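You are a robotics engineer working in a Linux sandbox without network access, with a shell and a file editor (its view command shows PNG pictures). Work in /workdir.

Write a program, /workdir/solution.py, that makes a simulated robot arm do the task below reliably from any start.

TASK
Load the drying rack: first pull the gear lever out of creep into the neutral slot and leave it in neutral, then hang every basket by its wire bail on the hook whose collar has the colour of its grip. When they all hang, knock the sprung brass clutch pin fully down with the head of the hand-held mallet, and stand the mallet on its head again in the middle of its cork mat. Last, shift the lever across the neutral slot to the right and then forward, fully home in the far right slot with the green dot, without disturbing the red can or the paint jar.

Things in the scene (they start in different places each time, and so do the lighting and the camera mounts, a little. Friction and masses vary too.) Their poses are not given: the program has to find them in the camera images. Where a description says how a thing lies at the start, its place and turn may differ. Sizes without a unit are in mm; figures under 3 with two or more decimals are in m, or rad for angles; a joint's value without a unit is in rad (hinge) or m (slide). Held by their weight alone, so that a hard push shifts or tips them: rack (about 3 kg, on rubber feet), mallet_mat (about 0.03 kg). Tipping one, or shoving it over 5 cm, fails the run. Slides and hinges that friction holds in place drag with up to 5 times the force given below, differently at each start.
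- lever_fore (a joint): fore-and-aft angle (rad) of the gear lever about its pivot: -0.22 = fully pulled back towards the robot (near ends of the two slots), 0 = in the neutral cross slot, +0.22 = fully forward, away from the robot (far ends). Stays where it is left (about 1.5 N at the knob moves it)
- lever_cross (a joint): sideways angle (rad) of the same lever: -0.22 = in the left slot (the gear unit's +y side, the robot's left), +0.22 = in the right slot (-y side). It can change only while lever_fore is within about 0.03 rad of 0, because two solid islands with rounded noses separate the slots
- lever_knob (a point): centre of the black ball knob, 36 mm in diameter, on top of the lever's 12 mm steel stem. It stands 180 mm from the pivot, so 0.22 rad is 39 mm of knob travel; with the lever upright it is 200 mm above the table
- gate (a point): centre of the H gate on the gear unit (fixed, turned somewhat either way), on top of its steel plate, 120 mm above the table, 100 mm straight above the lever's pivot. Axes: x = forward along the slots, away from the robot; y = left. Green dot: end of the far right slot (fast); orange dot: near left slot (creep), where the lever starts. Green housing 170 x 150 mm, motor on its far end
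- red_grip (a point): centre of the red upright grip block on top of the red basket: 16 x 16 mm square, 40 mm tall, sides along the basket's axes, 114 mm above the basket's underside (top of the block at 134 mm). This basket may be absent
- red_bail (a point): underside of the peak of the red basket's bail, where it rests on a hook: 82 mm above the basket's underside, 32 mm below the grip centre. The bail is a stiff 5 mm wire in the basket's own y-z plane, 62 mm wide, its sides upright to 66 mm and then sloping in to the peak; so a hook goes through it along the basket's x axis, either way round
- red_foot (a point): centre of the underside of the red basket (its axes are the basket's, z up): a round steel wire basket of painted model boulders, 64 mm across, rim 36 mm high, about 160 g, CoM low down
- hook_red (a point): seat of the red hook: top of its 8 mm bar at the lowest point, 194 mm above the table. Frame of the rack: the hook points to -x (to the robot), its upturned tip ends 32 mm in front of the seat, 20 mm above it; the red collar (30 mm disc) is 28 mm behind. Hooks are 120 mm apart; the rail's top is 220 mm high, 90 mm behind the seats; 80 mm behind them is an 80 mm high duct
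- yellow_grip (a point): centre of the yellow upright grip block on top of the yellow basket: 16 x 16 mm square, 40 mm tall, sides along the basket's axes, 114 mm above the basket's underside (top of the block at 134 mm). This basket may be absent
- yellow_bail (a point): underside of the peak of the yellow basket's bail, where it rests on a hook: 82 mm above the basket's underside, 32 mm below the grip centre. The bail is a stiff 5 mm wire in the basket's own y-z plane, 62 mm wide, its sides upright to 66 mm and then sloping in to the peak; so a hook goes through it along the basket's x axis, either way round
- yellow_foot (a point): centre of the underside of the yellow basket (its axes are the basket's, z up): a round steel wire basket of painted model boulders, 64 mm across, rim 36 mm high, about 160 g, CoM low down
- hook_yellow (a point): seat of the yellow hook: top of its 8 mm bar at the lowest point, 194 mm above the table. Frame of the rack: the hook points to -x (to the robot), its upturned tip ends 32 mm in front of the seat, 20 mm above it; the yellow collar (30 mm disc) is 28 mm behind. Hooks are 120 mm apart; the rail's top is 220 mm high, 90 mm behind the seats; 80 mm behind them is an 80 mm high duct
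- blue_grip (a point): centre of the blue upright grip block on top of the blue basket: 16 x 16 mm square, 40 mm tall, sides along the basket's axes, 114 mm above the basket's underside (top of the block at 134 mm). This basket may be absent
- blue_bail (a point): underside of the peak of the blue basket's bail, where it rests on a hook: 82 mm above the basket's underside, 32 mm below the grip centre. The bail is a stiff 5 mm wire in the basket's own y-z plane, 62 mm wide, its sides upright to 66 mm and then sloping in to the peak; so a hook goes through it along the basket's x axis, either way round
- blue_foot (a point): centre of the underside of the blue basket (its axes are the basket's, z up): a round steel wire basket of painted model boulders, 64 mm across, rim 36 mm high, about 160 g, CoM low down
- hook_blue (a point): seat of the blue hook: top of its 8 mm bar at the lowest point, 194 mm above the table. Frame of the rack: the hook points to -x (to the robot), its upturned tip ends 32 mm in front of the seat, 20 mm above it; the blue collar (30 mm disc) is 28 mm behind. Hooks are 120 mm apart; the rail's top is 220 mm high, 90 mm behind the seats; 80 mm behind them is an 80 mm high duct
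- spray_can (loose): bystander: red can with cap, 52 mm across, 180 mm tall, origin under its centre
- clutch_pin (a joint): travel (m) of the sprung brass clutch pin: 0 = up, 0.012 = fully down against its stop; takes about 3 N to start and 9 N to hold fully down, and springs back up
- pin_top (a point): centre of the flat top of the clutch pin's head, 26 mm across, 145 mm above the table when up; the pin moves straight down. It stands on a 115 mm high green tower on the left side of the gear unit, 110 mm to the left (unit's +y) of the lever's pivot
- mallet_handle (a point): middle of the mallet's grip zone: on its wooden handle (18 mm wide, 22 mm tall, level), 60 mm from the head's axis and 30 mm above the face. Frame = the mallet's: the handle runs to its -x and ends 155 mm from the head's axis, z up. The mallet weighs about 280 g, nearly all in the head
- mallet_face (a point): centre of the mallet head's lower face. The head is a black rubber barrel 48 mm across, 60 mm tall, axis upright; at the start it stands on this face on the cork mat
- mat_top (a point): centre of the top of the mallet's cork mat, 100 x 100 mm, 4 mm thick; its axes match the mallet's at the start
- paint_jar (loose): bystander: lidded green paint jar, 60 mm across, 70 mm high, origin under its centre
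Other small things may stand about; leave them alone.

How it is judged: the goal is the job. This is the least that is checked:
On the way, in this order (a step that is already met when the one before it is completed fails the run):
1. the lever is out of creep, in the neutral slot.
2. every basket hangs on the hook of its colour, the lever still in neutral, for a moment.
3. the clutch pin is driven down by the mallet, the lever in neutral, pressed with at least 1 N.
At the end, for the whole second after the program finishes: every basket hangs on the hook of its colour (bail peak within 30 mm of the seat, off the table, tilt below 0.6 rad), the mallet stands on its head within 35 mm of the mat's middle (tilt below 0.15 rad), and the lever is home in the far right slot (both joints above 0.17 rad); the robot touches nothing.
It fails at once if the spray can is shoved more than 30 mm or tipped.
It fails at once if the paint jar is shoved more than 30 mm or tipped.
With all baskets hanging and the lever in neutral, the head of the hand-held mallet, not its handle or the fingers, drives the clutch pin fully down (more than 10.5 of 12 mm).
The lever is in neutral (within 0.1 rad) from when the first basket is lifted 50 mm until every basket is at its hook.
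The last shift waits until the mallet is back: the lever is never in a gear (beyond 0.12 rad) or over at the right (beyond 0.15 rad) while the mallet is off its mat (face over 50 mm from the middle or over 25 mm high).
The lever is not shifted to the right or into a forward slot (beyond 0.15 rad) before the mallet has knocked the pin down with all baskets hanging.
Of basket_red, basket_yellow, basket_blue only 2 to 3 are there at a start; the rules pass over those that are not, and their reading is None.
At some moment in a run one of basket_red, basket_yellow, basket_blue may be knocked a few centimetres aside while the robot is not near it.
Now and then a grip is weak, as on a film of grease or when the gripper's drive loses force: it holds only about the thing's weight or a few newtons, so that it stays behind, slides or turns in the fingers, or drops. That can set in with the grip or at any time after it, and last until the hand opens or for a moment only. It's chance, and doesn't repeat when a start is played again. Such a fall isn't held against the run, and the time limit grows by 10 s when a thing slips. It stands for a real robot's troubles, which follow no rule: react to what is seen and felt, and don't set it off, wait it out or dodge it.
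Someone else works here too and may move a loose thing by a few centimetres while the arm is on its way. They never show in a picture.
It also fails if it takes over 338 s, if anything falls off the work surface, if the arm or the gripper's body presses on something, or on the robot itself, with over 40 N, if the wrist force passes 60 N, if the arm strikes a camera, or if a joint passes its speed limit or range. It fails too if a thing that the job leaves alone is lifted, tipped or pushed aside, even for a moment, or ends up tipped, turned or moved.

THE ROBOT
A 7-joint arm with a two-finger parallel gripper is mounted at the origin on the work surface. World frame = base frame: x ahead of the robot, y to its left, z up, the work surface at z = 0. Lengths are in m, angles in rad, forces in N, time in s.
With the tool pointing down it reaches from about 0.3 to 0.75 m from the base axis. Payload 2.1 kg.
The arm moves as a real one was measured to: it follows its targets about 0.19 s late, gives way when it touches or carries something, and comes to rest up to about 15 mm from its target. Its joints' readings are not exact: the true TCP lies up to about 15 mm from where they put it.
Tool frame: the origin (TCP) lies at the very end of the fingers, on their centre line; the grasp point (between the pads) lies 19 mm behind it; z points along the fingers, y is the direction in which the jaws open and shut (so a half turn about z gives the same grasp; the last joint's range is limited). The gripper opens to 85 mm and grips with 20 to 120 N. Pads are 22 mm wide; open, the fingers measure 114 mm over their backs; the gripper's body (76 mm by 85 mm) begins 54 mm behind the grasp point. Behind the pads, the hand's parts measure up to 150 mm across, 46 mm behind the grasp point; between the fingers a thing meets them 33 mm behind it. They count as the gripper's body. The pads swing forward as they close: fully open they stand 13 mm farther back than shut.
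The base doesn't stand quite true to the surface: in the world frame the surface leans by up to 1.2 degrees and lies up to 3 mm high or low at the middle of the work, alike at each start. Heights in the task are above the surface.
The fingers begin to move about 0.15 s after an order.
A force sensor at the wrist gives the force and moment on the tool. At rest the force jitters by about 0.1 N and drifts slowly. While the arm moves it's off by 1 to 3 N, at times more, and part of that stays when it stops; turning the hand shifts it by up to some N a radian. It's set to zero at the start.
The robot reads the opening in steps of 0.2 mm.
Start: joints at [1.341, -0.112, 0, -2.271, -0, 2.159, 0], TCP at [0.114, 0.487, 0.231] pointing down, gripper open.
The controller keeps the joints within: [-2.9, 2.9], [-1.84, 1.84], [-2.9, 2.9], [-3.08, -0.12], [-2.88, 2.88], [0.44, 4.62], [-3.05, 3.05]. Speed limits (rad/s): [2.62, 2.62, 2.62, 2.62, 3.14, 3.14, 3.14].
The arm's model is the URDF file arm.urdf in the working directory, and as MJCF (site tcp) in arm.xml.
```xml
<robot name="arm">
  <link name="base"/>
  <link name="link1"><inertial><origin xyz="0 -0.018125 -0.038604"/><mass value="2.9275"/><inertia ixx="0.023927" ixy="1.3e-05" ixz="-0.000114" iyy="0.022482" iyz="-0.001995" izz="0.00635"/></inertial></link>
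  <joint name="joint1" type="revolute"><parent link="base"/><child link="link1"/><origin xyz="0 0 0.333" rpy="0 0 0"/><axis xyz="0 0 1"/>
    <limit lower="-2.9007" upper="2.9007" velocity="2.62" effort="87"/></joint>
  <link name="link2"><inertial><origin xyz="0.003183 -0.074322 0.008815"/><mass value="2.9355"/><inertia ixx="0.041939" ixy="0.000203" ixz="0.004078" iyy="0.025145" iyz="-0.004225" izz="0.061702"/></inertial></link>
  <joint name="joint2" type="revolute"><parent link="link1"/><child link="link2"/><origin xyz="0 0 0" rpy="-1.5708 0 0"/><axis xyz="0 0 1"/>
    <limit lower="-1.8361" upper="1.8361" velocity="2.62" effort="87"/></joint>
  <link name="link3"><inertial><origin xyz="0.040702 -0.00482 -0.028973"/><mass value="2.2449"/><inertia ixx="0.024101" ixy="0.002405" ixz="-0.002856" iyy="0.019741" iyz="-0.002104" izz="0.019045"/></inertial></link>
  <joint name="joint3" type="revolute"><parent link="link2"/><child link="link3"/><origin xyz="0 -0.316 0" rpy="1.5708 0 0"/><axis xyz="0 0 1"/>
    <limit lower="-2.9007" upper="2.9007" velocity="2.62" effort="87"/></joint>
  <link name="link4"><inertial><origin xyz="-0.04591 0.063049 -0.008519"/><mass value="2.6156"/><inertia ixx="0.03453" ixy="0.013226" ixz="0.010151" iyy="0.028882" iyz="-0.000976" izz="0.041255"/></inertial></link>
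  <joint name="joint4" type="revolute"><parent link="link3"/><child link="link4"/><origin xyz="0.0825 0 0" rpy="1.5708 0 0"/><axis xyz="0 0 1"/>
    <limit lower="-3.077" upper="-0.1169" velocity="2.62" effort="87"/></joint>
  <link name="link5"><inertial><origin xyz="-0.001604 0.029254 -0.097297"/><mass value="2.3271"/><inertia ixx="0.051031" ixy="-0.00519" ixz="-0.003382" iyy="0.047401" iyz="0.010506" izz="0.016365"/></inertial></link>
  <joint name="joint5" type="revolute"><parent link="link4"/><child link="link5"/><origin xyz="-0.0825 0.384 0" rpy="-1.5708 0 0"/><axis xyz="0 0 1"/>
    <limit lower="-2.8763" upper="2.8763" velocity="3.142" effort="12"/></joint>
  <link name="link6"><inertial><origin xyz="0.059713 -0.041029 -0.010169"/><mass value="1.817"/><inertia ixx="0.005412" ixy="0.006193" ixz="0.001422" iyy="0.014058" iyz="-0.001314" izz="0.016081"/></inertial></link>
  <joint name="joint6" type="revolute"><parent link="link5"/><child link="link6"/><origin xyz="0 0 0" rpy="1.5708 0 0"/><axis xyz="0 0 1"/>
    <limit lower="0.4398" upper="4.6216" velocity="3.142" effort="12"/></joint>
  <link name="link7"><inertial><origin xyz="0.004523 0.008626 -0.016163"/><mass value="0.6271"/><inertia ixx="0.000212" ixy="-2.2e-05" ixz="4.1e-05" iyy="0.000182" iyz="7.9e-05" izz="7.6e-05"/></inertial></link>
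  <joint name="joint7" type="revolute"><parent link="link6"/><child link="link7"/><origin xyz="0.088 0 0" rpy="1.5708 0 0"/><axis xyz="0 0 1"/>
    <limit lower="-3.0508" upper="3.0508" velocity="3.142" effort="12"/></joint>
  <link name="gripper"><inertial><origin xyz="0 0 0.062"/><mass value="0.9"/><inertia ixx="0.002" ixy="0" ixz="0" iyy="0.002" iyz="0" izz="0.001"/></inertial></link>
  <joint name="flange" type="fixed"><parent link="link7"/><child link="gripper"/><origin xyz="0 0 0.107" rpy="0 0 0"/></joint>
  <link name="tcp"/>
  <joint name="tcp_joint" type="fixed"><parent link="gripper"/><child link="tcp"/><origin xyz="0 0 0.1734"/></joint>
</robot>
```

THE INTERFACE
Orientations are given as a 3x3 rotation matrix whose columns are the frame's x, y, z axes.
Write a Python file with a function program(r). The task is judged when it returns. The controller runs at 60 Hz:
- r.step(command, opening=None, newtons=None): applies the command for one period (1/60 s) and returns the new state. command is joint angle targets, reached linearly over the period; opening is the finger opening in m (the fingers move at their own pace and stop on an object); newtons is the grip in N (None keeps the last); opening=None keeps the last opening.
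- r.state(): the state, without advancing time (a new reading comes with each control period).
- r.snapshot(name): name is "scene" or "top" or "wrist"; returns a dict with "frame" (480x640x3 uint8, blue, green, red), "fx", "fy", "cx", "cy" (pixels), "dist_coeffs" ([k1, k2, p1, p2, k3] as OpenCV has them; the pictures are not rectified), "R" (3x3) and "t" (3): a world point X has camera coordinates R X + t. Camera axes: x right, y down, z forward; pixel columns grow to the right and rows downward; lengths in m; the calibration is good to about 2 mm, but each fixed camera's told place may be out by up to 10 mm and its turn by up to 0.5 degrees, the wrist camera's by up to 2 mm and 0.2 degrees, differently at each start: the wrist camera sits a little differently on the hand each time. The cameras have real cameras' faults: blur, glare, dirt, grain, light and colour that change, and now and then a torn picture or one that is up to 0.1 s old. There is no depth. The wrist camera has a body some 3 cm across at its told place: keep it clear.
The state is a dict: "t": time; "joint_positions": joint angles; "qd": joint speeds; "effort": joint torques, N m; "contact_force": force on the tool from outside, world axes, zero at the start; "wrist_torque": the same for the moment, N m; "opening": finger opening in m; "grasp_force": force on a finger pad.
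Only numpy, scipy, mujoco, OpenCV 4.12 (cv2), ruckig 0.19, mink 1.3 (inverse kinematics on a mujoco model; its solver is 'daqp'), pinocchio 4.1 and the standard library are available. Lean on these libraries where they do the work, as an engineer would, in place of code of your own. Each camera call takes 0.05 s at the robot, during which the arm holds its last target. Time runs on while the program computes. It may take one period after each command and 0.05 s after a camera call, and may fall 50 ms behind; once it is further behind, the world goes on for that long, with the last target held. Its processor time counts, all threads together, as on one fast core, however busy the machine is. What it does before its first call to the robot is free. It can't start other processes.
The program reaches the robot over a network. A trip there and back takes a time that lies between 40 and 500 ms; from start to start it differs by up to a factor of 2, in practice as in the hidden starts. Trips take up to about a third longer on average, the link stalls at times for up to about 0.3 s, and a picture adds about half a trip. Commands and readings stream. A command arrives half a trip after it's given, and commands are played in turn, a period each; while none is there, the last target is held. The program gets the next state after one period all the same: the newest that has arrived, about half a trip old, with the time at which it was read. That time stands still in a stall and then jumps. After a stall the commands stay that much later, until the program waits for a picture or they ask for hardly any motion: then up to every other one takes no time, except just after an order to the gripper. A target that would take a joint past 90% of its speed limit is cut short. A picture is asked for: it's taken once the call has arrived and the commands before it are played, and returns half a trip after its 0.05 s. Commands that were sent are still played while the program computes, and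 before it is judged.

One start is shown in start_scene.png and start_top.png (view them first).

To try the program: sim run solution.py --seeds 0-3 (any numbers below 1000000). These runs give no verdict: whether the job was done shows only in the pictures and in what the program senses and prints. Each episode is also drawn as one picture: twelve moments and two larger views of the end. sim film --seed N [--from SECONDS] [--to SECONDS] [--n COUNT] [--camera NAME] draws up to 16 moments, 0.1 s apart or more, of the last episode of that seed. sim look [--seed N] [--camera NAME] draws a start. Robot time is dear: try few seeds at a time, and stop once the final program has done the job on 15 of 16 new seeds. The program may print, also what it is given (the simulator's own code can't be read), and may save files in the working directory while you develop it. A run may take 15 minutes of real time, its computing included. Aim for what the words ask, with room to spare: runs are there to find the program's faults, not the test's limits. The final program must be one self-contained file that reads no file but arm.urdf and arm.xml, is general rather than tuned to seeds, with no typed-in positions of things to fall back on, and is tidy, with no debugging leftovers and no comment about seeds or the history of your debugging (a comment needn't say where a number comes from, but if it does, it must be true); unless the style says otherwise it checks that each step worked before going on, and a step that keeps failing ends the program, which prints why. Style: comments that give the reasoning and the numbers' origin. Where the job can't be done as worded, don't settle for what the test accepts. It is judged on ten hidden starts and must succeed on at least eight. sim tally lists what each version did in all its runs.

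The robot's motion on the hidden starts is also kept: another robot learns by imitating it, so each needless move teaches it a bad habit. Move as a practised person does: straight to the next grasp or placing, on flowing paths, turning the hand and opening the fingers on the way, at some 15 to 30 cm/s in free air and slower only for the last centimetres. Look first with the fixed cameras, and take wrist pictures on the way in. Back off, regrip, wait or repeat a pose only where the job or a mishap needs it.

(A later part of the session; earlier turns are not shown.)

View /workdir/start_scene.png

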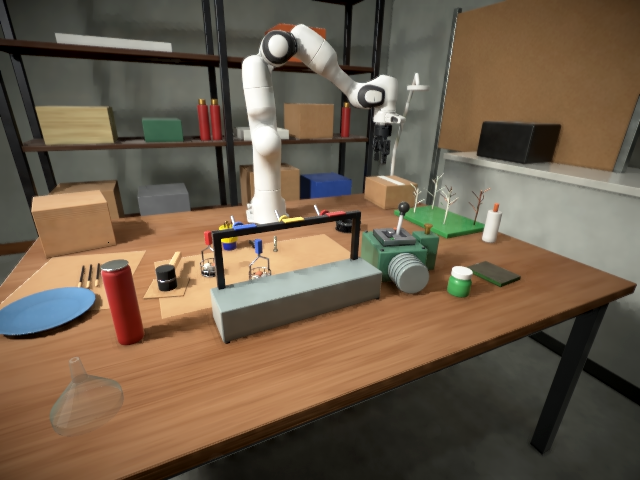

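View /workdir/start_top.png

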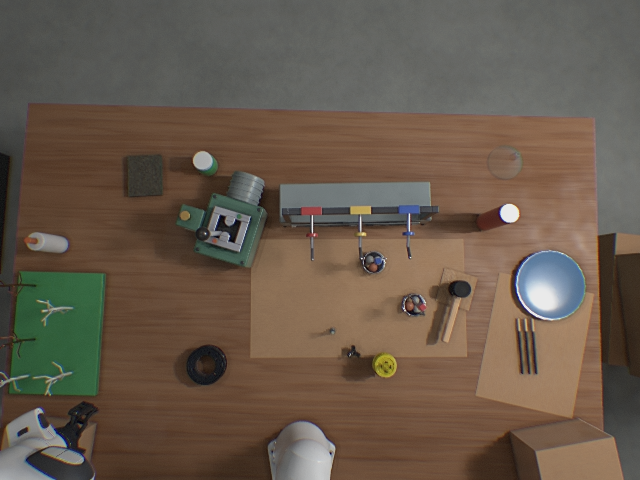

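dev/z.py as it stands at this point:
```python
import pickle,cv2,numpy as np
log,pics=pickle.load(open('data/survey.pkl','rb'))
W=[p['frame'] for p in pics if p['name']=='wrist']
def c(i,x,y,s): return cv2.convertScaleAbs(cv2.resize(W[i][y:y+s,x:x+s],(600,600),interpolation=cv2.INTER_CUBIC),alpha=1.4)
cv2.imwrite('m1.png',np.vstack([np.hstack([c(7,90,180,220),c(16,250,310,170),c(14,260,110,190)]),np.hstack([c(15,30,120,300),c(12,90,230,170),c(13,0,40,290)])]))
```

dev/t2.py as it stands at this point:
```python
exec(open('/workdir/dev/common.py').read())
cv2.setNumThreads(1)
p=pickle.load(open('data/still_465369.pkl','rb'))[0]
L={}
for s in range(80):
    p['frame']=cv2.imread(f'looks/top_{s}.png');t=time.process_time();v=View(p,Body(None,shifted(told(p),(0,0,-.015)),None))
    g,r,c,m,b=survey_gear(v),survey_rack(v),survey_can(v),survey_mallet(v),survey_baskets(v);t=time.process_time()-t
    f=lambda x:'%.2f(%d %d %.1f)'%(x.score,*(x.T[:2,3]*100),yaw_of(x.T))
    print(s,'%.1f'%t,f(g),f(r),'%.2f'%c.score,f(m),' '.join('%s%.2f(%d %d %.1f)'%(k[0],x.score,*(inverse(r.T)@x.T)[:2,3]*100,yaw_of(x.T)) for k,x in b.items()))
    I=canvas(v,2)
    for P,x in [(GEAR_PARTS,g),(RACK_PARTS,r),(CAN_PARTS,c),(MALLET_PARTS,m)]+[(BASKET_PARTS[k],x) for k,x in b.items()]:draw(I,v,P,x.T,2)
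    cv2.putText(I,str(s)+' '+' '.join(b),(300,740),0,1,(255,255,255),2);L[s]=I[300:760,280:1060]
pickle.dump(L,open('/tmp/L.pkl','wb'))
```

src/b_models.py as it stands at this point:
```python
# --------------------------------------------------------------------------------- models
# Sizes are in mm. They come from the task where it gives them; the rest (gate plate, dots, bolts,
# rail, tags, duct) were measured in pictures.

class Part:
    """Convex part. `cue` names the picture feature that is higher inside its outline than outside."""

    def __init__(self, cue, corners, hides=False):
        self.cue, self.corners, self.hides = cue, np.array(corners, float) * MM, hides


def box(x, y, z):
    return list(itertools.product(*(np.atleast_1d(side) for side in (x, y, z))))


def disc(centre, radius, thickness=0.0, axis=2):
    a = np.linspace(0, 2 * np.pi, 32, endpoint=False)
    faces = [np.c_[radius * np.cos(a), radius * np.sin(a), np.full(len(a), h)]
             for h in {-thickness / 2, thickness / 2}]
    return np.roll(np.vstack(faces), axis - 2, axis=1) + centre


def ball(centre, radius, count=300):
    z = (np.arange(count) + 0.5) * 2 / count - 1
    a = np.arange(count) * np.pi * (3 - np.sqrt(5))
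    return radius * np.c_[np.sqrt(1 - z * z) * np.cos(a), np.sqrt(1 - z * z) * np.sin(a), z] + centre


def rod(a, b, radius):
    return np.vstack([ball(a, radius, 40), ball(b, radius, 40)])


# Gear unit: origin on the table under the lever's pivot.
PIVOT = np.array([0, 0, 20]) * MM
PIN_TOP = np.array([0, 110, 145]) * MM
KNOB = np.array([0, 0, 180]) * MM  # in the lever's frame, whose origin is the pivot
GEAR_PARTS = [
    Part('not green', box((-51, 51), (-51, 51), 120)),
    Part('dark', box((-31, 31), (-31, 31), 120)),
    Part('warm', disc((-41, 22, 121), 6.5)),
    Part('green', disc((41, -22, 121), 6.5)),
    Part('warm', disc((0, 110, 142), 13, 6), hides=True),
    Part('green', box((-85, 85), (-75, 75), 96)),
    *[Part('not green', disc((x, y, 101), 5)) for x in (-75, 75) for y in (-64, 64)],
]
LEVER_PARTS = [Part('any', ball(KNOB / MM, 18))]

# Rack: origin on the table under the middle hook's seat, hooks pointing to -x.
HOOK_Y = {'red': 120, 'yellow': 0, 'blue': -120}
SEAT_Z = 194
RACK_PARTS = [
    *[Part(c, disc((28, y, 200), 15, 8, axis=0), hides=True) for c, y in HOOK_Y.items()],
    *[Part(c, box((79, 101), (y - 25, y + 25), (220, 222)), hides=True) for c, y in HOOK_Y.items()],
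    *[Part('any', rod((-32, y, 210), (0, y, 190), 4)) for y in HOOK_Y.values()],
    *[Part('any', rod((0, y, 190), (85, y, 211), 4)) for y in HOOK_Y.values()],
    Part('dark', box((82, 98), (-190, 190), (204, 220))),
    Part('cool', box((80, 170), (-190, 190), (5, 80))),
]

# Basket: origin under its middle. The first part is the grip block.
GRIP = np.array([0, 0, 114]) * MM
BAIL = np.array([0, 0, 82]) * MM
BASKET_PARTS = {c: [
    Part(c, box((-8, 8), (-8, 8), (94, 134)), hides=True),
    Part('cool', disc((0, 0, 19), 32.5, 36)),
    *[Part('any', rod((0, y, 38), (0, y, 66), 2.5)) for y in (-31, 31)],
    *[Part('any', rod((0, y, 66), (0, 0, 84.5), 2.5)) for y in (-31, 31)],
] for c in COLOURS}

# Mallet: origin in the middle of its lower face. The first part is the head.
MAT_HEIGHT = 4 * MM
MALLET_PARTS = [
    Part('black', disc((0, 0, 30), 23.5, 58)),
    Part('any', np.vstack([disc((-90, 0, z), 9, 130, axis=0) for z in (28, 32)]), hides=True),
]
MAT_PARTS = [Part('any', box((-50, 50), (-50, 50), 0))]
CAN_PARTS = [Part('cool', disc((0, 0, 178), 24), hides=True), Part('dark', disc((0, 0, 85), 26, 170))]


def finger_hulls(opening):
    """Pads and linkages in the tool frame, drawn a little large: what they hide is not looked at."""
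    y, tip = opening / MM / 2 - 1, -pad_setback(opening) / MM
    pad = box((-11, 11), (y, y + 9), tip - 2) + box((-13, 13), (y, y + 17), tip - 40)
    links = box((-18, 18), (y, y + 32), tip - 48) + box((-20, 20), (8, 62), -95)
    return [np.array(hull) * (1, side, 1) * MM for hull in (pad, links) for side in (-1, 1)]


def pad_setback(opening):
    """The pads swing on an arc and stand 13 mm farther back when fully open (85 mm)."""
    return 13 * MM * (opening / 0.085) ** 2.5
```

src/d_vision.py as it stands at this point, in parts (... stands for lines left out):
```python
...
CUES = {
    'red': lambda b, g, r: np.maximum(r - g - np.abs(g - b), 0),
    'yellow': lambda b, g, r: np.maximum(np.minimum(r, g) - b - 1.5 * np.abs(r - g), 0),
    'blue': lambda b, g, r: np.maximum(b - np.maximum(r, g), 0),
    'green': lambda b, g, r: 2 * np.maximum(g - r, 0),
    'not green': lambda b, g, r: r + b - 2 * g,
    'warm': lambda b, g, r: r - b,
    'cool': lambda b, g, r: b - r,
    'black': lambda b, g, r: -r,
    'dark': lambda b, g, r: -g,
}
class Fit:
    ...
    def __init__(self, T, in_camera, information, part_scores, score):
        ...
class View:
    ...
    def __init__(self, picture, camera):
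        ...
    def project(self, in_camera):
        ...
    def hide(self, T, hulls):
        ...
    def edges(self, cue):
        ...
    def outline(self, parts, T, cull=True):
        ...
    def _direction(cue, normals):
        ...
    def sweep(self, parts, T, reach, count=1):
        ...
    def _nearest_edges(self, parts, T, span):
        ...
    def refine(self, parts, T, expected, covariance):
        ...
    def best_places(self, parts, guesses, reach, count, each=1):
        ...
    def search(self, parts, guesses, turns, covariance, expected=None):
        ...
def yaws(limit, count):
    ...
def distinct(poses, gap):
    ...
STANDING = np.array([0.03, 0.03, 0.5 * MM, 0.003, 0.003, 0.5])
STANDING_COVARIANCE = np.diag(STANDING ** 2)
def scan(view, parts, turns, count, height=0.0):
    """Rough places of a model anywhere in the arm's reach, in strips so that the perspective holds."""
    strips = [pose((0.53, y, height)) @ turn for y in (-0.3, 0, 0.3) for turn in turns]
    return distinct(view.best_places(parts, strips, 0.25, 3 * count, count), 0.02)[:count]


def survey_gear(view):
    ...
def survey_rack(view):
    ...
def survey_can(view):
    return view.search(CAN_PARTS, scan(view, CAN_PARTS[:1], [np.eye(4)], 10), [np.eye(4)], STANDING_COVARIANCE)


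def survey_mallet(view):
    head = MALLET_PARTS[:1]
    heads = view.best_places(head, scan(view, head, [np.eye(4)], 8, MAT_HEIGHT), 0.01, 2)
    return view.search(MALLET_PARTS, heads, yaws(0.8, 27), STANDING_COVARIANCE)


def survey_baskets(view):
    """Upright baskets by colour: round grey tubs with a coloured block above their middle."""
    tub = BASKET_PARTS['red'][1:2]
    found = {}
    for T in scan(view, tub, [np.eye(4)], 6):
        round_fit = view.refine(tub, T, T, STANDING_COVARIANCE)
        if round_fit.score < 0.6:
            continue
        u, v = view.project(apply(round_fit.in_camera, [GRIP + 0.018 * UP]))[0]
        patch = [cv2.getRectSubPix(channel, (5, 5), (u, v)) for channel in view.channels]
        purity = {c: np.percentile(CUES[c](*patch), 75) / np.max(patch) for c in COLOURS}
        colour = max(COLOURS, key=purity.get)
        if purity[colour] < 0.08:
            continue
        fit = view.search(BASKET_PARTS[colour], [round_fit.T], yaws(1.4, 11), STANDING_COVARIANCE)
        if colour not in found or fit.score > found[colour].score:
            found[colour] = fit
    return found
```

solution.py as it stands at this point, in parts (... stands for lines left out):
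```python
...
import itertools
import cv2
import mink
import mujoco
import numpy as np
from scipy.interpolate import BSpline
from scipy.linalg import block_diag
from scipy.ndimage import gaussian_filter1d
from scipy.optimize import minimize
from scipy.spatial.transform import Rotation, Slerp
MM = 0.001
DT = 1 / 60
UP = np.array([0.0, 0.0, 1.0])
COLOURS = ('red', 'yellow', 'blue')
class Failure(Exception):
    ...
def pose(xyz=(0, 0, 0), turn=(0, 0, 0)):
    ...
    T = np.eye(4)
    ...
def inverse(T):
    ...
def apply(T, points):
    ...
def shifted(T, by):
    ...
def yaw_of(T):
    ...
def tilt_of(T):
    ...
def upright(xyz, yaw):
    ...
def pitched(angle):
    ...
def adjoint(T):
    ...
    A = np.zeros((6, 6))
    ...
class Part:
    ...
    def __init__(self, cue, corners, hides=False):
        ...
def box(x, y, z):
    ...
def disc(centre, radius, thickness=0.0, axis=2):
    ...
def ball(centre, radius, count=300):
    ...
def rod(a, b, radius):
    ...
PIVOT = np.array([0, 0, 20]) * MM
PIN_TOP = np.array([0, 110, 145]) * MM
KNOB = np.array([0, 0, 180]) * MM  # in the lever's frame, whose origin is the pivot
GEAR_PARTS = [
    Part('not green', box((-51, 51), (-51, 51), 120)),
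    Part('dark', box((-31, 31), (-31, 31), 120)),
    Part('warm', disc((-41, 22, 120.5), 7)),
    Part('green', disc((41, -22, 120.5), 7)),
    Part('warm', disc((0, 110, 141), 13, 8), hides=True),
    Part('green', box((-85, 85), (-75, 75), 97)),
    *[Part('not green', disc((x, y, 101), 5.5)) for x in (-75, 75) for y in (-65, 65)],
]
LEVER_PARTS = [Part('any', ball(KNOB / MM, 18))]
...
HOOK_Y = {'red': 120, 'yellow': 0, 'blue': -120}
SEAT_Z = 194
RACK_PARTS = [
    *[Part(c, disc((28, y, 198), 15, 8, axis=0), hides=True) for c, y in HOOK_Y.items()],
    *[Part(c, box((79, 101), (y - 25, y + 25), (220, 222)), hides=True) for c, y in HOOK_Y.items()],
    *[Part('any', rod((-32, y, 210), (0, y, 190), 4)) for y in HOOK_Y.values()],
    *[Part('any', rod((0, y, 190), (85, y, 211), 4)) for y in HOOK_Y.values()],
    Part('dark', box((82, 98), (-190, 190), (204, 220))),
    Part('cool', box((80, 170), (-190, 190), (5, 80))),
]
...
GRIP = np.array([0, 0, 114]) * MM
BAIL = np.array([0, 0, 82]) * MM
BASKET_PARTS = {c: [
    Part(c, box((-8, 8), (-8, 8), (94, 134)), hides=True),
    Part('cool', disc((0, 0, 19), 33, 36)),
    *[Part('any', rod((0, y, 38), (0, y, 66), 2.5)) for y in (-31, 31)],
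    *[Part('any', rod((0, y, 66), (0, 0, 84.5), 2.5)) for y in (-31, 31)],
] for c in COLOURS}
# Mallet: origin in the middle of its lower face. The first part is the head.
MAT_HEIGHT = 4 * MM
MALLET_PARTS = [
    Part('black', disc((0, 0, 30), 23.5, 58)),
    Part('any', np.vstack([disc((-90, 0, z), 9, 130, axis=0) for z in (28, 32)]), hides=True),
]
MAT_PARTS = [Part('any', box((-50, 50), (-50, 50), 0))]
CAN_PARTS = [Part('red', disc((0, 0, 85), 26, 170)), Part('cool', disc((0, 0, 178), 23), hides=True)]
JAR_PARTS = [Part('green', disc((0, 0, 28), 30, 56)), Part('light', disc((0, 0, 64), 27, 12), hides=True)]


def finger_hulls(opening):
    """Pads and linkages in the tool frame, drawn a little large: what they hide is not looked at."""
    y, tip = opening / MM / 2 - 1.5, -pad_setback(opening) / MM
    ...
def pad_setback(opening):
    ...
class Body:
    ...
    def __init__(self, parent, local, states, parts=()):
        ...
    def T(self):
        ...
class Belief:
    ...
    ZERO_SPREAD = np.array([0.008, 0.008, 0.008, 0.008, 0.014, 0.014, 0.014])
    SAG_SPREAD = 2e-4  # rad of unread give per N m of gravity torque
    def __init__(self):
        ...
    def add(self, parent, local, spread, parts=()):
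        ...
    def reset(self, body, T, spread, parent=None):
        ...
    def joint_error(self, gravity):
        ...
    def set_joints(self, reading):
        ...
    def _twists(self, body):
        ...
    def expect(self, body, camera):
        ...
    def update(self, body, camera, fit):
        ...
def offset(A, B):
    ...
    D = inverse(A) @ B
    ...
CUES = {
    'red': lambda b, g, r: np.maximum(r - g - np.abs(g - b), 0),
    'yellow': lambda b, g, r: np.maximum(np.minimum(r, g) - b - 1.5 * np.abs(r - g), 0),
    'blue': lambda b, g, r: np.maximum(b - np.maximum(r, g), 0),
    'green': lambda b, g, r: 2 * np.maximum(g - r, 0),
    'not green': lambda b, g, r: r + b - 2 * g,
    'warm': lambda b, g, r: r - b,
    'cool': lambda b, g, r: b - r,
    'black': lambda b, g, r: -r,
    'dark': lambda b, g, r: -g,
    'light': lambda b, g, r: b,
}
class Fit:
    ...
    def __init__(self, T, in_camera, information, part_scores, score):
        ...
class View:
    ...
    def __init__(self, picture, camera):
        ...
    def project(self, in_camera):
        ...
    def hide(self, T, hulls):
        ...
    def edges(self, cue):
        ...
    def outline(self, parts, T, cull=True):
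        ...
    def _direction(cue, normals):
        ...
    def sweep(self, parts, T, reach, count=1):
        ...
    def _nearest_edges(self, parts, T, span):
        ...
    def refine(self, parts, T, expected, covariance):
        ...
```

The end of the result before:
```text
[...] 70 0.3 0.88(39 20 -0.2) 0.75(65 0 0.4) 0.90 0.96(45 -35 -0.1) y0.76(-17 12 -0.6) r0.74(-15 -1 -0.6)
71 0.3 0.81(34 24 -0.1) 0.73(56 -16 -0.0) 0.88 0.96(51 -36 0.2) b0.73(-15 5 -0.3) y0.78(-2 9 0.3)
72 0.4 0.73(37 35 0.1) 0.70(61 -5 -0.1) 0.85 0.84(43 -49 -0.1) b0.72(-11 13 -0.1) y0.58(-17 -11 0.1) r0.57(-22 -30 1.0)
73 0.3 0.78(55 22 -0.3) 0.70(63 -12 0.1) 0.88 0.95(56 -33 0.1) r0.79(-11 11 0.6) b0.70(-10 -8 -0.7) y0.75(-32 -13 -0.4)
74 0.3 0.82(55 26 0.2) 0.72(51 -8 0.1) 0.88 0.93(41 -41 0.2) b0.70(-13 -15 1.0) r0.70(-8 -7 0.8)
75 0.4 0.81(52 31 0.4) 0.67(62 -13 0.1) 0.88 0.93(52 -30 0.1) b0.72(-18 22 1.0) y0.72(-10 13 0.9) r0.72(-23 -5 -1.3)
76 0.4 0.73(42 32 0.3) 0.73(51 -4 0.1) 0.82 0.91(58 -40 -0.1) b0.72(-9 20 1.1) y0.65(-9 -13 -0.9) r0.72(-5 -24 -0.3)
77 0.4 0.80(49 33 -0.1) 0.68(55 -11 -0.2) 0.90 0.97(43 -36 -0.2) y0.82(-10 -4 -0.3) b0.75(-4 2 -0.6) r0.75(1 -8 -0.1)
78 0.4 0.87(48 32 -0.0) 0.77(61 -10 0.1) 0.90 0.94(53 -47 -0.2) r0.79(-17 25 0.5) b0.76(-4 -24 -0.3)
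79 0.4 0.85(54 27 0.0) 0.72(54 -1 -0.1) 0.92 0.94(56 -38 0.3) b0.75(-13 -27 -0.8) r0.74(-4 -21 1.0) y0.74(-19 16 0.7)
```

```bash
cd /workdir; cat > dev/z.py <<'E'
exec(open('/workdir/dev/common.py').read())
L=pickle.load(open('/tmp/L.pkl','rb'))
p=pickle.load(open('data/still_465369.pkl','rb'))[0];C=[]
for s in (3,7,10,17,18,20,24,33,42,47,55,60,75):
    p['frame']=cv2.imread(f'looks/top_{s}.png');v=View(p,Body(None,shifted(told(p),(0,0,-.015)),None))
    for k,x in survey_baskets(v).items():
        if abs(yaw_of(x.T))<.95: continue
        u=v.project(apply(x.in_camera,[[0,0,.06]]))[0];I=cv2.resize(cv2.getRectSubPix(p['frame'],(39,39),tuple(u)),None,fx=5,fy=5,interpolation=cv2.INTER_CUBIC);cv2.putText(I,'%d %.1f'%(s,yaw_of(x.T)),(2,14),0,.5,(255,255,255));C.append(I)
cv2.imwrite('m1.png',np.vstack([np.hstack([L[54],L[38]]),np.hstack([L[22],L[69]]),np.hstack(C[:8]),np.hstack(C[8:16])]))
E
python dev/z.py
```

View /workdir/m1.png

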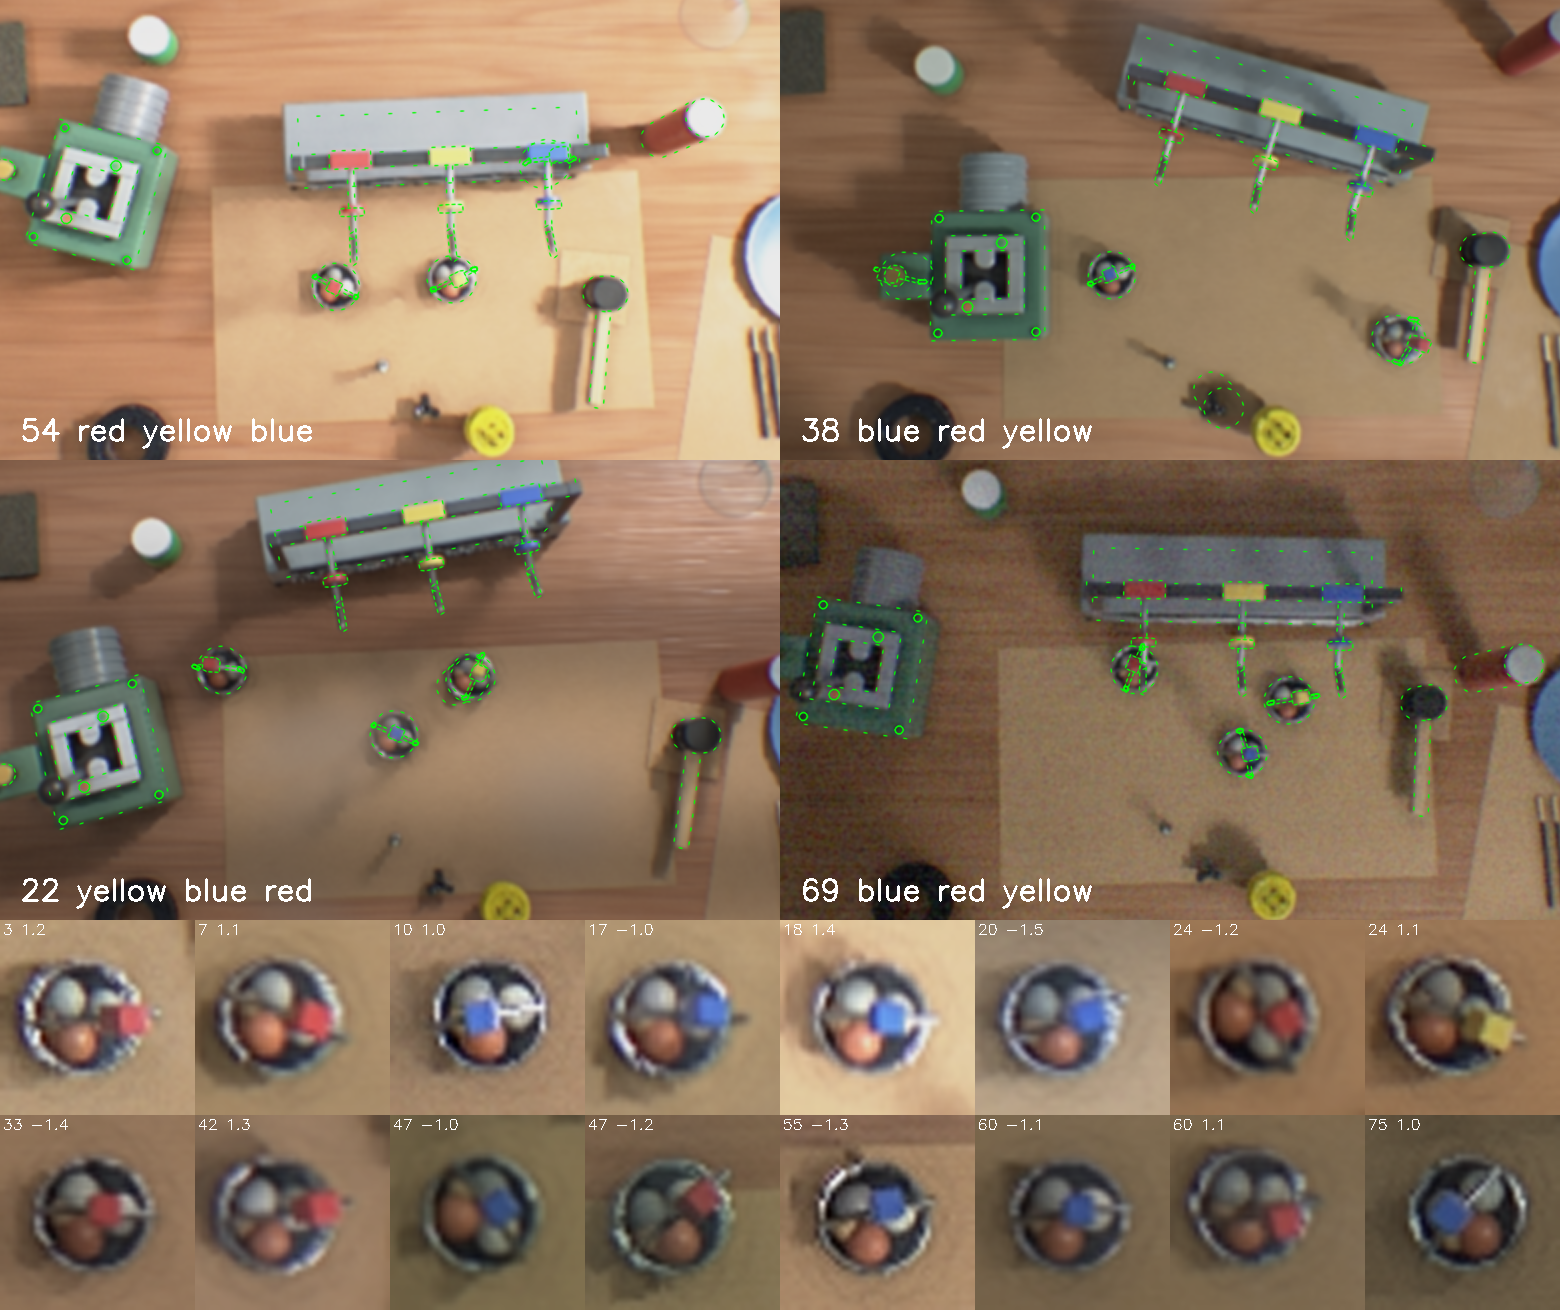

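```bash
cd /workdir; python - <<'E'
f='src/b_models.py';s=open(f).read()
s=s.replace("box((80, 170), (-190, 190), (5, 80))","box((80, 190), (-200, 200), (6, 80))")
s=s.replace("""    Part('cool', disc((0, 0, 19), 32.5, 36)),
""","""    Part('cool', disc((0, 0, 19), 32.5, 36)),
    Part('warm', ball((-13, 6, 17), 13, 100)),
""").replace("The first part is the grip block.","Grip block, tub, the orange boulder (which shows the basket's\n# turn where the wire is too thin to see) and the bail.")
s=s.replace("Part('dark', disc((0, 0, 85), 26, 170))","Part('red', disc((0, 0, 85), 26, 170))")
open(f,'w').write(s)
f='src/d_vision.py';s=open(f).read()
s=s.replace("for y in (-0.3, 0, 0.3) for turn","for y in (-0.42, -0.14, 0.14, 0.42) for turn").replace("strips, 0.25, 3 * count, count)","strips, 0.24, 3 * count, count)")
s=s.replace("scan(view, CAN_PARTS[:1], [np.eye(4)], 10)","scan(view, CAN_PARTS[:1], [np.eye(4)], 16)")
s=s.replace("""[round_fit.T], yaws(1.4, 11), STANDING_COVARIANCE)
        if colour not in found or fit.score > found[colour].score:""","""[round_fit.T], yaws(2.9, 13), STANDING_COVARIANCE)
        if fit.part_scores[1] > 0.6 and fit.part_scores[2] > 0.45 and (colour not in found or fit.score > found[colour].score):""")
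s=s.replace("def survey_baskets(view):","def survey_baskets(view, fixtures):").replace("""    for T in scan(view, tub, [np.eye(4)], 6):
""","""    for T in scan(view, tub, [np.eye(4)], 8):
        if fixtures.distances(T[None, :3, 3] + 0.02 * UP)[0].min() < 0.015:
            continue
""")
open(f,'w').write(s)
E
cat > src/e_paths.py <<'E'
# ---------------------------------------------------------------------------------- paths

# What to keep clear of: boxes as (x range, y range, z range) in each thing's own frame, in mm.
GEAR_BOXES = [((-85, 160), (-75, 75), (0, 103)), ((-51, 51), (-51, 51), (0, 122)), ((-30, 30), (75, 140), (0, 145))]
LEVER_BOXES = [((-17, 17), (-17, 17), (100, 198))]
RACK_BOXES = [((78, 190), (-200, 200), (0, 80)), ((78, 102), (-195, 195), (0, 223)),
              *[((-36, 80), (y - 4, y + 4), (186, 215)) for y in HOOK_Y.values()],
              *[((24, 32), (y - 15, y + 15), (185, 215)) for y in HOOK_Y.values()]]
BASKET_BOXES = [((-30, 30), (-32, 32), (0, 38)), ((-3, 3), (-33, 33), (0, 78)), ((-8, 8), (-8, 8), (0, 134))]
MALLET_BOXES = [((-24, 24), (-24, 24), (0, 60)), ((-155, 0), (-9, 9), (19, 41))]
CAN_BOXES = [((-30, 30), (-30, 30), (0, 185))]
CLUTTER_HEIGHT = 0.07  # the paint jar's; small things are not looked for but passed over

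# What moves: spheres as (x, y, z, radius).
BASKET_SPHERES = np.array([(0, 0, 124, 11), (0, 0, 100, 11), (0, -24, 64, 10), (0, 24, 64, 10),
                           *[(x, y, 17, 20) for x in (-11, 11) for y in (-11, 11)]]) * MM
MALLET_SPHERES = np.array([(0, 0, 20, 27), (0, 0, 40, 27), *[(x, 0, 30, 13) for x in (-85, -115, -145)]]) * MM


def hand_spheres(opening):
    """Pads, finger links, gripper body, camera and wrist in the tool frame."""
    y = opening / MM / 2
    finger = [(0, y + 5, -12, 12), (0, y + 8, -32, 14), (0, y + 14, -54, 19), (0, 40 + y / 3, -78, 20), (0, 42, -100, 20)]
    middle = [(0, 0, -98, 40), (0, 0, -140, 42), (0, 0, -195, 50), (0, 0, -270, 58), (-88, 0, -280, 62),
              (-82, 8, -143, 22), (-22, 0, -86, 16), (22, 0, -86, 16)]
    return np.vstack([finger, np.multiply(finger, (1, -1, 1, 1)), middle]) * MM


def moved_spheres(T, spheres):
    return np.c_[apply(T, spheres[:, :3]), spheres[:, 3]]


class Obstacles:
    """Boxes, given as (pose, boxes) for each thing."""

    def __init__(self, things):
        boxes = [(T, np.array(b) * MM) for T, group in things for b in group]
        frames = np.array([T @ pose(b.mean(1)) for T, b in boxes], np.float32)
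        self.axes, self.half = frames[:, :3, :3], np.array([np.ptp(b, axis=1) / 2 for _, b in boxes], np.float32)
        self.origin = np.einsum('bi,bij->bj', frames[:, :3, 3], self.axes)

    def distances(self, points):
        """Signed distance from each point to the nearest box, and the direction that leads away."""
        local = self.axes.transpose(2, 0, 1) @ points.T.astype(np.float32) - self.origin.T[..., None]
        over = np.abs(local) - self.half.T[..., None]
        outside = np.maximum(over, 0)
        distance = np.sqrt((outside ** 2).sum(0)) + np.minimum(over.max(0), 0)
        b, p = distance.argmin(0), np.arange(len(points))
        distance, over = distance[b, p], over[:, b, p]
        away = np.where(distance > 0, outside[:, b, p] / np.maximum(distance, 1e-9), over == over.max(0))
        return distance, np.einsum('pij,jp->pi', self.axes[b], away * np.sign(local[:, b, p]))

    def clearance(self, poses, spheres):
        placed = np.vstack([moved_spheres(T, spheres) for T in poses])
        return (self.distances(placed[:, :3])[0] - placed[:, 3]).min()


def spline_basis(controls, samples):
    degree = min(3, controls - 1)
    knots = np.r_[np.zeros(degree), np.linspace(0, 1, controls - degree + 1), np.ones(degree)]
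    return BSpline.design_matrix(np.linspace(0, 1, samples), knots, degree).toarray()


def curve(*controls):
    """Smooth path from the first pose to the last that rounds the corners at those between."""
    start = controls[0]
    offsets = spline_basis(len(controls), 25) @ [offset(start, T) for T in controls]
    return np.array([start @ pose(x[:3], x[3:]) for x in offsets])


def route(start, leave, arrive, goal, spheres, obstacles):
    """Short smooth path that sets out along `leave`, comes in from `arrive` and bends round obstacles."""
    samples, margin = 36, 0.028
    s = np.linspace(0, 1, samples)
    ease = np.clip((s - 0.1) / 0.8, 0, 1)
    turns = Slerp([0, 1], Rotation.from_matrix([start[:3, :3], goal[:3, :3]]))(ease ** 2 * (3 - 2 * ease)).as_matrix()
    arms = spheres[:, :3] @ turns.transpose(0, 2, 1)
    floor = (CLUTTER_HEIGHT + margin) * np.clip(np.minimum(s, 1 - s) / 0.4, 0, 1)[:, None]
    a, b = start[:3, 3], goal[:3, 3]
    basis = spline_basis(7, samples)
    fixed = basis[:, [0, 1, 5, 6]] @ [a, a + leave, b + arrive, b]
    free = basis[:, 2:5]
    step, bend = np.diff(np.eye(samples), axis=0), np.diff(np.eye(samples), 2, axis=0)
    tension = samples * (step.T @ step + 10 * bend.T @ bend)

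    def cost(x):
        p = fixed + free @ x.reshape(3, 3)
        centres = p[:, None] + arms
        distance, away = obstacles.distances(centres.reshape(-1, 3))
        near = np.maximum(margin + spheres[:, 3] - distance.reshape(samples, -1), 0) / margin
        low = np.maximum(floor + spheres[:, 3] - centres[..., 2], 0) / margin
        push = ((near ** 2)[..., None] * away.reshape(centres.shape) + (low ** 2)[..., None] * UP).sum(1)
        return ((p * (tension @ p)).sum() + 0.05 * (near ** 3 + low ** 3).sum(),
                (free.T @ (2 * tension @ p - 0.15 / margin * push)).ravel())

    line = np.linspace(a + leave, b + arrive, 5)[1:4]
    detours = [(line + (-back, 0, rise)).ravel() for back in (0, 0.05, 0.1) for rise in (0, 0.05, 0.1, 0.16)]
    best = minimize(cost, min(detours, key=lambda x: cost(x)[0]), jac=True, method='L-BFGS-B',
                    options={'maxfun': 50, 'ftol': 1e-5})
    path = np.tile(np.eye(4), (samples, 1, 1))
    path[:, :3, :3], path[:, :3, 3] = turns, fixed + free @ best.x.reshape(3, 3)
    return path


E
cat > src/f_arm.py <<'E'
# ------------------------------------------------------------------------------------ arm

class Arm:
    """Follows paths of the tool, leading each joint by the torque it needs over its stiffness."""

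    # The servo acts like springs on the joints plus springs on the flange. Stiffness and friction
    # were fitted to logged torques; the damping is that which cancels the logged lag.
    JOINT_STIFFNESS = np.diag([40.0, 30, 50, 25, 35, 25, 10])
    FLANGE_STIFFNESS = np.diag([400.0, 400, 400, 15, 15, 15])
    JOINT_DAMPING = np.diag([4.0, 6, 5, 5, 3, 2, 1])
    FLANGE_DAMPING = np.diag([37.0, 37, 37, 2, 2, 2])
    FRICTION = np.array([0.55, 0.95, 0.85, 0.8, 0.8, 0.75, 0.32])
    TORQUE_BIAS = np.array([0, -0.2, 0, -0.2, 0.1, -0.07, 0])

    def __init__(self, robot, belief):
        self.robot, self.belief, self.model = robot, belief, belief.model
        self.data = mujoco.MjData(self.model)
        self.configuration = mink.Configuration(self.model)
        self.tool_task = mink.FrameTask('tcp', 'site', position_cost=1.0, orientation_cost=0.3)
        # The spare freedom keeps the elbow up and the forearm untwisted.
        self.posture_task = mink.PostureTask(self.model, cost=[0, 0, 0.006, 0, 0.003, 0, 0], gain=0.5)
        self.posture_task.set_target(np.zeros(7))
        self.limits = [mink.ConfigurationLimit(self.model, min_distance_from_limits=0.1)]
        self.state = robot.state()
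        self.q = self.state['joint_positions'].copy()  # the readings that are wanted now
        self.sliding = np.zeros(7)  # the way each joint last moved, -1 to 1
        self.push = np.zeros(3)  # force the tool is to exert, which includes bearing a load
        self.applied_push = np.zeros(3)
        self.opening, self.newtons = 0.085, 40

    @property
    def target(self):
        """The pose the tool is being led to."""
        self.belief.set_joints(self.q)
        return self.belief.hand.T

    @property
    def tool(self):
        """The pose the tool was last known to have."""
        self.belief.set_joints(self.state['joint_positions'])
        return self.belief.hand.T

    def step(self, velocity=np.zeros(7), acceleration=np.zeros(7)):
        m, d = self.model, self.data
        d.qpos[:] = self.q
        mujoco.mj_forward(m, d)
        J, tip, inertia = np.zeros((6, 7)), np.zeros((3, 7)), np.zeros(7)
        mujoco.mj_jacBody(m, d, J[:3], J[3:], m.body('gripper').id)
        mujoco.mj_jacSite(m, d, tip, None, 0)
        mujoco.mj_mulM(m, d, inertia, acceleration)
        self.sliding += (np.sign(velocity) - self.sliding) * np.minimum(np.abs(velocity) * DT / 0.0015, 0.25)
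        self.applied_push += np.clip(self.push - self.applied_push, -30 * DT, 30 * DT)
        torque = (inertia + (self.JOINT_DAMPING + J.T @ self.FLANGE_DAMPING @ J) @ velocity
                  + self.FRICTION * self.sliding + self.TORQUE_BIAS + tip.T @ self.applied_push)
        lead = np.linalg.solve(self.JOINT_STIFFNESS + J.T @ self.FLANGE_STIFFNESS @ J, torque)
        self.state = self.robot.step(self.q + lead, self.opening, self.newtons)

    def hold(self, seconds):
        for _ in range(round(seconds / DT)):
            self.step()

    def wait(self, done, lasting=0.05, patience=2.5):
        """Hold until `done` has been true for a while by the robot's clock, which stops in a stall."""
        start = since = self.state['t']
        while self.state['t'] - start < patience:
            self.step()
            if not done(self.state):
                since = self.state['t']
            elif self.state['t'] - since >= lasting:
                return True
        return False

    def settle(self):
        """Wait until the late readings show the arm at rest."""
        start = self.state['t']
        self.wait(lambda s: s['t'] > start + 0.3 and np.abs(s['qd']).max() < 0.015, lasting=0.1)

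    def solve(self, path):
        """Joint readings along a path, or None if the arm can't follow it."""
        to_base = inverse(self.belief.base.T)
        joints, q = [], self.q
        for T in path:
            self.data.qpos[:] = q
            mujoco.mj_forward(self.model, self.data)
            error = self.belief.joint_error(self.data.qfrc_bias)
            self.configuration.update(q + error)
            self.tool_task.set_target(mink.SE3.from_matrix(to_base @ T))
            for _ in range(3):
                change = mink.solve_ik(self.configuration, [self.tool_task, self.posture_task], 1.0, 'daqp',
                                       damping=2e-5, limits=self.limits)
                self.configuration.integrate_inplace(change, 1.0)
            if np.linalg.norm(self.tool_task.compute_error(self.configuration)[:3]) > 5 * MM:
                return None
            q = self.configuration.q - error
            joints.append(q)
        return np.array(joints) + np.outer(np.linspace(1, 0, len(path)), self.q - joints[0])

    def follow(self, path, speed=0.27, first=0.1, last=0.07, stop=None):
        """Move along a path, slower over its first and last centimetres.

        Brakes on the path and returns False if `stop` becomes true of the state.
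        """
        joints = self.solve(path)
        if joints is None:
            raise Failure('the path leaves the reach of the arm')
        lengths = np.linalg.norm(np.diff(path[:, :3, 3], axis=0), axis=1)
        along = np.cumsum(lengths) - lengths / 2
        limit = np.minimum(speed, np.minimum(first + 4 * along, last + 3 * (lengths.sum() - along)))
        times = np.r_[0, np.cumsum(np.maximum(lengths / limit, np.abs(np.diff(joints, axis=0)).max(1) / 1.2) + 1e-6)]
        # Smoothing over time eases the start and the stop and bounds the acceleration.
        ticks = np.arange(-11 * DT, times[-1] + 12 * DT, DT)
        plan = gaussian_filter1d(np.array([np.interp(ticks, times, q) for q in joints.T]), 4.0, mode='nearest', truncate=2.5)
        velocity = np.gradient(plan, DT, axis=1)
        table = np.vstack([plan, velocity, np.gradient(velocity, DT, axis=1)]).T
        tick, rate = 0.0, 1.0
        while tick < len(table) - 1 and rate > 0:
            if rate < 1 or (stop is not None and stop(self.state)):
                rate = max(rate - DT / 0.2, 0)
            k, share = int(tick), tick % 1
            self.q, velocity, acceleration = ((1 - share) * table[k] + share * table[k + 1]).reshape(3, 7)
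            self.step(velocity * rate, acceleration * rate ** 2)
            tick += rate
        return rate == 1

    def close(self, width, newtons):
        """Shut the fingers; True if they stopped on something of about this width."""
        self.opening, self.newtons = 0.0, newtons
        self.wait(lambda s: s['opening'] < 4 * MM or (s['grasp_force'] > 0.3 * newtons and s['opening'] < width + 4 * MM),
                  patience=1.6)
        return abs(self.state['opening'] - width) < 5 * MM

    def release(self, opening):
        """Open the fingers and wait until they have begun to part."""
        held = self.state['opening']
        self.opening = opening
        self.hold(0.15)
        self.push = np.zeros(3)
        self.wait(lambda s: s['opening'] > min(held + 3 * MM, opening - 2 * MM), lasting=0)


E
sed -i 's/g,r,c,m,b=survey_gear(v),survey_rack(v),survey_can(v),survey_mallet(v),survey_baskets(v);/g,r,c,m=survey_gear(v),survey_rack(v),survey_can(v),survey_mallet(v);b=survey_baskets(v,Obstacles([(g.T,GEAR_BOXES),(r.T,RACK_BOXES)]));LAY[s]=(g.T,r.T,c.T,m.T,{k:x.T for k,x in b.items()});/; s/^L={}/L={};LAY={}/' dev/t2.py
python - <<'E'
import re
s=open('/workdir/dev/t2.py').read()
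s=re.sub(r"    print\(s,.*\n","    print(s,'c%.1f'%c.score,' '.join('%s%d/%d%d%d %.1f'%(k[0],x.score*100,*x.part_scores[:3]*10,yaw_of(x.T)) for k,x in b.items()),end=' | ')\n",s)
open('/workdir/dev/t2.py','w').write(s+"pickle.dump(LAY,open('data/lay.pkl','wb'))\n")
E
python dev/t2.py
```

```text
0 c0.7 b76/899 -0.6 y79/999 0.4 r71/888 -1.0 | 1 c0.7 b80/999 -0.5 y74/897 1.0 r82/889 0.5 | 2 c0.8 b78/888 0.1 y64/789 0.4 r65/787 0.2 | 3 c0.6 y81/899 0.5 r73/797 1.4 | 4 c0.7 y67/698 1.0 b71/789 0.4 | 5 c0.9 y79/899 0.1 b83/989 -0.4 r84/998 0.8 | 6 c0.7 y72/888 -0.5 b72/789 -0.3 r75/787 0.6 | 7 c0.7 y72/899 -0.0 b79/899 -0.5 r75/999 -0.3 | 8 c0.7 r72/888 -0.7 b73/798 -0.7 y73/797 1.3 | 9 c0.8 b72/889 0.6 r66/888 0.4 | 10 c0.7 r82/898 -0.1 b70/996 1.0 y80/898 0.3 | 11 c0.6 b66/798 -0.2 y78/898 0.3 | 12 c0.9 r78/999 -0.1 b75/898 0.8 | 13 c0.7 r68/888 0.4 y64/888 -0.5 | 14 c0.8 b66/998 0.6 y78/899 0.3 | 15 c0.8 b77/899 0.5 r76/899 0.6 | 16 c0.7 r75/898 -0.7 y74/898 0.0 | 17 c0.7 b79/898 -0.1 r77/999 0.6 y80/899 -0.4 | 18 c0.8 b74/899 0.1 y81/999 0.6 r79/898 0.5 | 19 c0.7 b75/799 -0.5 r69/799 0.2 y67/688 -0.1 | 20 c0.7 b72/899 0.4 r75/898 -0.3 | 21 c0.6 b69/899 -0.1 r76/899 -0.1 y80/598 -0.8 | 22 c0.7 y69/799 -0.5 b71/889 -0.3 r75/889 -0.0 | 23 c0.6 y77/899 0.2 r67/898 0.8 | 24 c0.7 b79/899 0.2 r81/898 -1.2 y71/798 -0.3 | 25 c0.8 b79/898 -0.5 r68/885 -0.8 y64/688 -0.1 | 26 c0.7 r72/999 -0.1 b77/899 0.7 | 27 c0.7 b82/898 0.4 y73/899 -0.6 r82/898 0.1 | 28 c0.6 b73/798 0.1 y77/599 0.2 r46/065 2.5 | 29 c0.8 y73/899 -0.1 r75/998 0.6 b71/899 -0.4 | 30 c0.8 b80/898 0.4 r72/899 0.4 | 31 c0.7 b70/889 -0.0 y70/589 -0.5 r67/778 -0.4 | 32 c0.6 b75/889 0.6 y68/897 1.6 | 33 c0.7 r73/999 -0.0 b76/899 -0.6 | 34 c0.8 y67/799 -0.6 | 35 c0.7 r77/898 -0.4 b75/798 -0.5 | 36 c0.8 b76/899 0.1 y75/798 -0.3 r78/888 0.5 | 37 c0.7 y79/989 0.6 b74/899 0.4 | 38 c0.8 b76/999 0.4 r76/898 0.0 | 39 c0.8 b78/798 -0.7 y61/688 0.7 r62/588 -0.3 | 40 c0.7 b78/798 -0.6 r83/999 -1.0 y74/988 0.8 | 41 c0.6 r79/899 0.2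 y73/695 2.2 | 42 c0.8 b83/899 -0.3 y77/788 -0.3 r76/898 0.1 | 43 c0.8 b81/898 0.5 r80/999 -0.5 y76/899 0.4 | 44 c0.6 b82/899 0.4 y76/999 0.3 r78/899 -0.1 | 45 c0.8 b72/899 -0.5 y77/897 0.3 | 46 c0.7 b80/899 0.4 r75/798 -0.8 | 47 c0.6 b77/899 -1.0 y82/899 0.4 r72/798 0.7 | 48 c0.8 r84/999 -0.4 b75/798 0.3 | 49 c0.7 r74/889 0.3 b73/798 0.1 | 50 c0.8 b80/899 -0.2 y78/989 0.8 r78/888 -0.5 | 51 c0.7 r77/999 -0.1 y68/597 1.8 b71/798 0.0 | 52 c0.8 b78/597 0.6 r74/899 -0.6 y72/899 -0.5 | 53 c0.8 y79/899 0.4 b78/899 -0.8 r79/899 0.5 | 54 c0.9 r78/999 -0.5 y82/899 0.5 | 55 c0.8 b72/898 -0.2 r80/898 -0.4 | 56 c0.8 b78/899 0.3 r78/999 0.6 y74/899 -0.4 | 57 c0.7 y74/999 -0.7 r72/899 1.0 b77/799 0.6 | 58 c0.7 r82/998 -0.6 b77/898 -0.7 | 59 c0.6 y73/399 -0.4 r67/785 1.2 | 60 c0.7 b71/899 0.2 r73/897 0.2 | 61 c0.6 b71/898 0.5 y76/898 0.7 r69/788 0.6 | 62 c0.7 b73/999 -0.2 y75/798 0.0 r74/978 -0.1 | 63 c0.8 b80/998 0.5 y81/989 -0.9 | 64 c0.9 b73/999 0.6 r80/898 -0.8 | 65 c0.7 b76/887 1.1 y68/888 0.2 r68/888 0.4 | 66 c0.7 r73/899 0.4 b76/888 -0.1 | 67 c0.7 b72/899 -0.2 y71/799 0.5 | 68 c0.6 y76/799 0.1 r71/799 0.7 b75/789 -0.4 | 69 c0.8 r71/788 0.2 b64/888 0.0 y68/688 0.2 | 70 c0.7 r77/999 -0.6 y75/899 -0.6 | 71 c0.7 b74/898 -0.2 y79/988 0.3 | 72 c0.6 b75/889 -0.0 y65/488 0.0 r59/387 -0.2 | 73 c0.7 b77/898 -0.6 r78/998 0.7 y76/899 -0.3 | 74 c0.7 b65/696 1.3 r71/998 0.7 | 75 c0.6 b73/899 1.0 y74/898 0.9 r73/899 -0.3 | 76 c0.8 b72/989 0.6 y66/879 -0.9 r75/888 -0.3 | 77 c0.7 y84/899 -0.3 b80/899 -0.6 r77/899 -0.1 | 78 c0.8 b76/798 -0.4 r80/899 0.5 | 79 c0.8 b78/898 -0.9 r78/896 2.4 y76/889 0.4 |
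```

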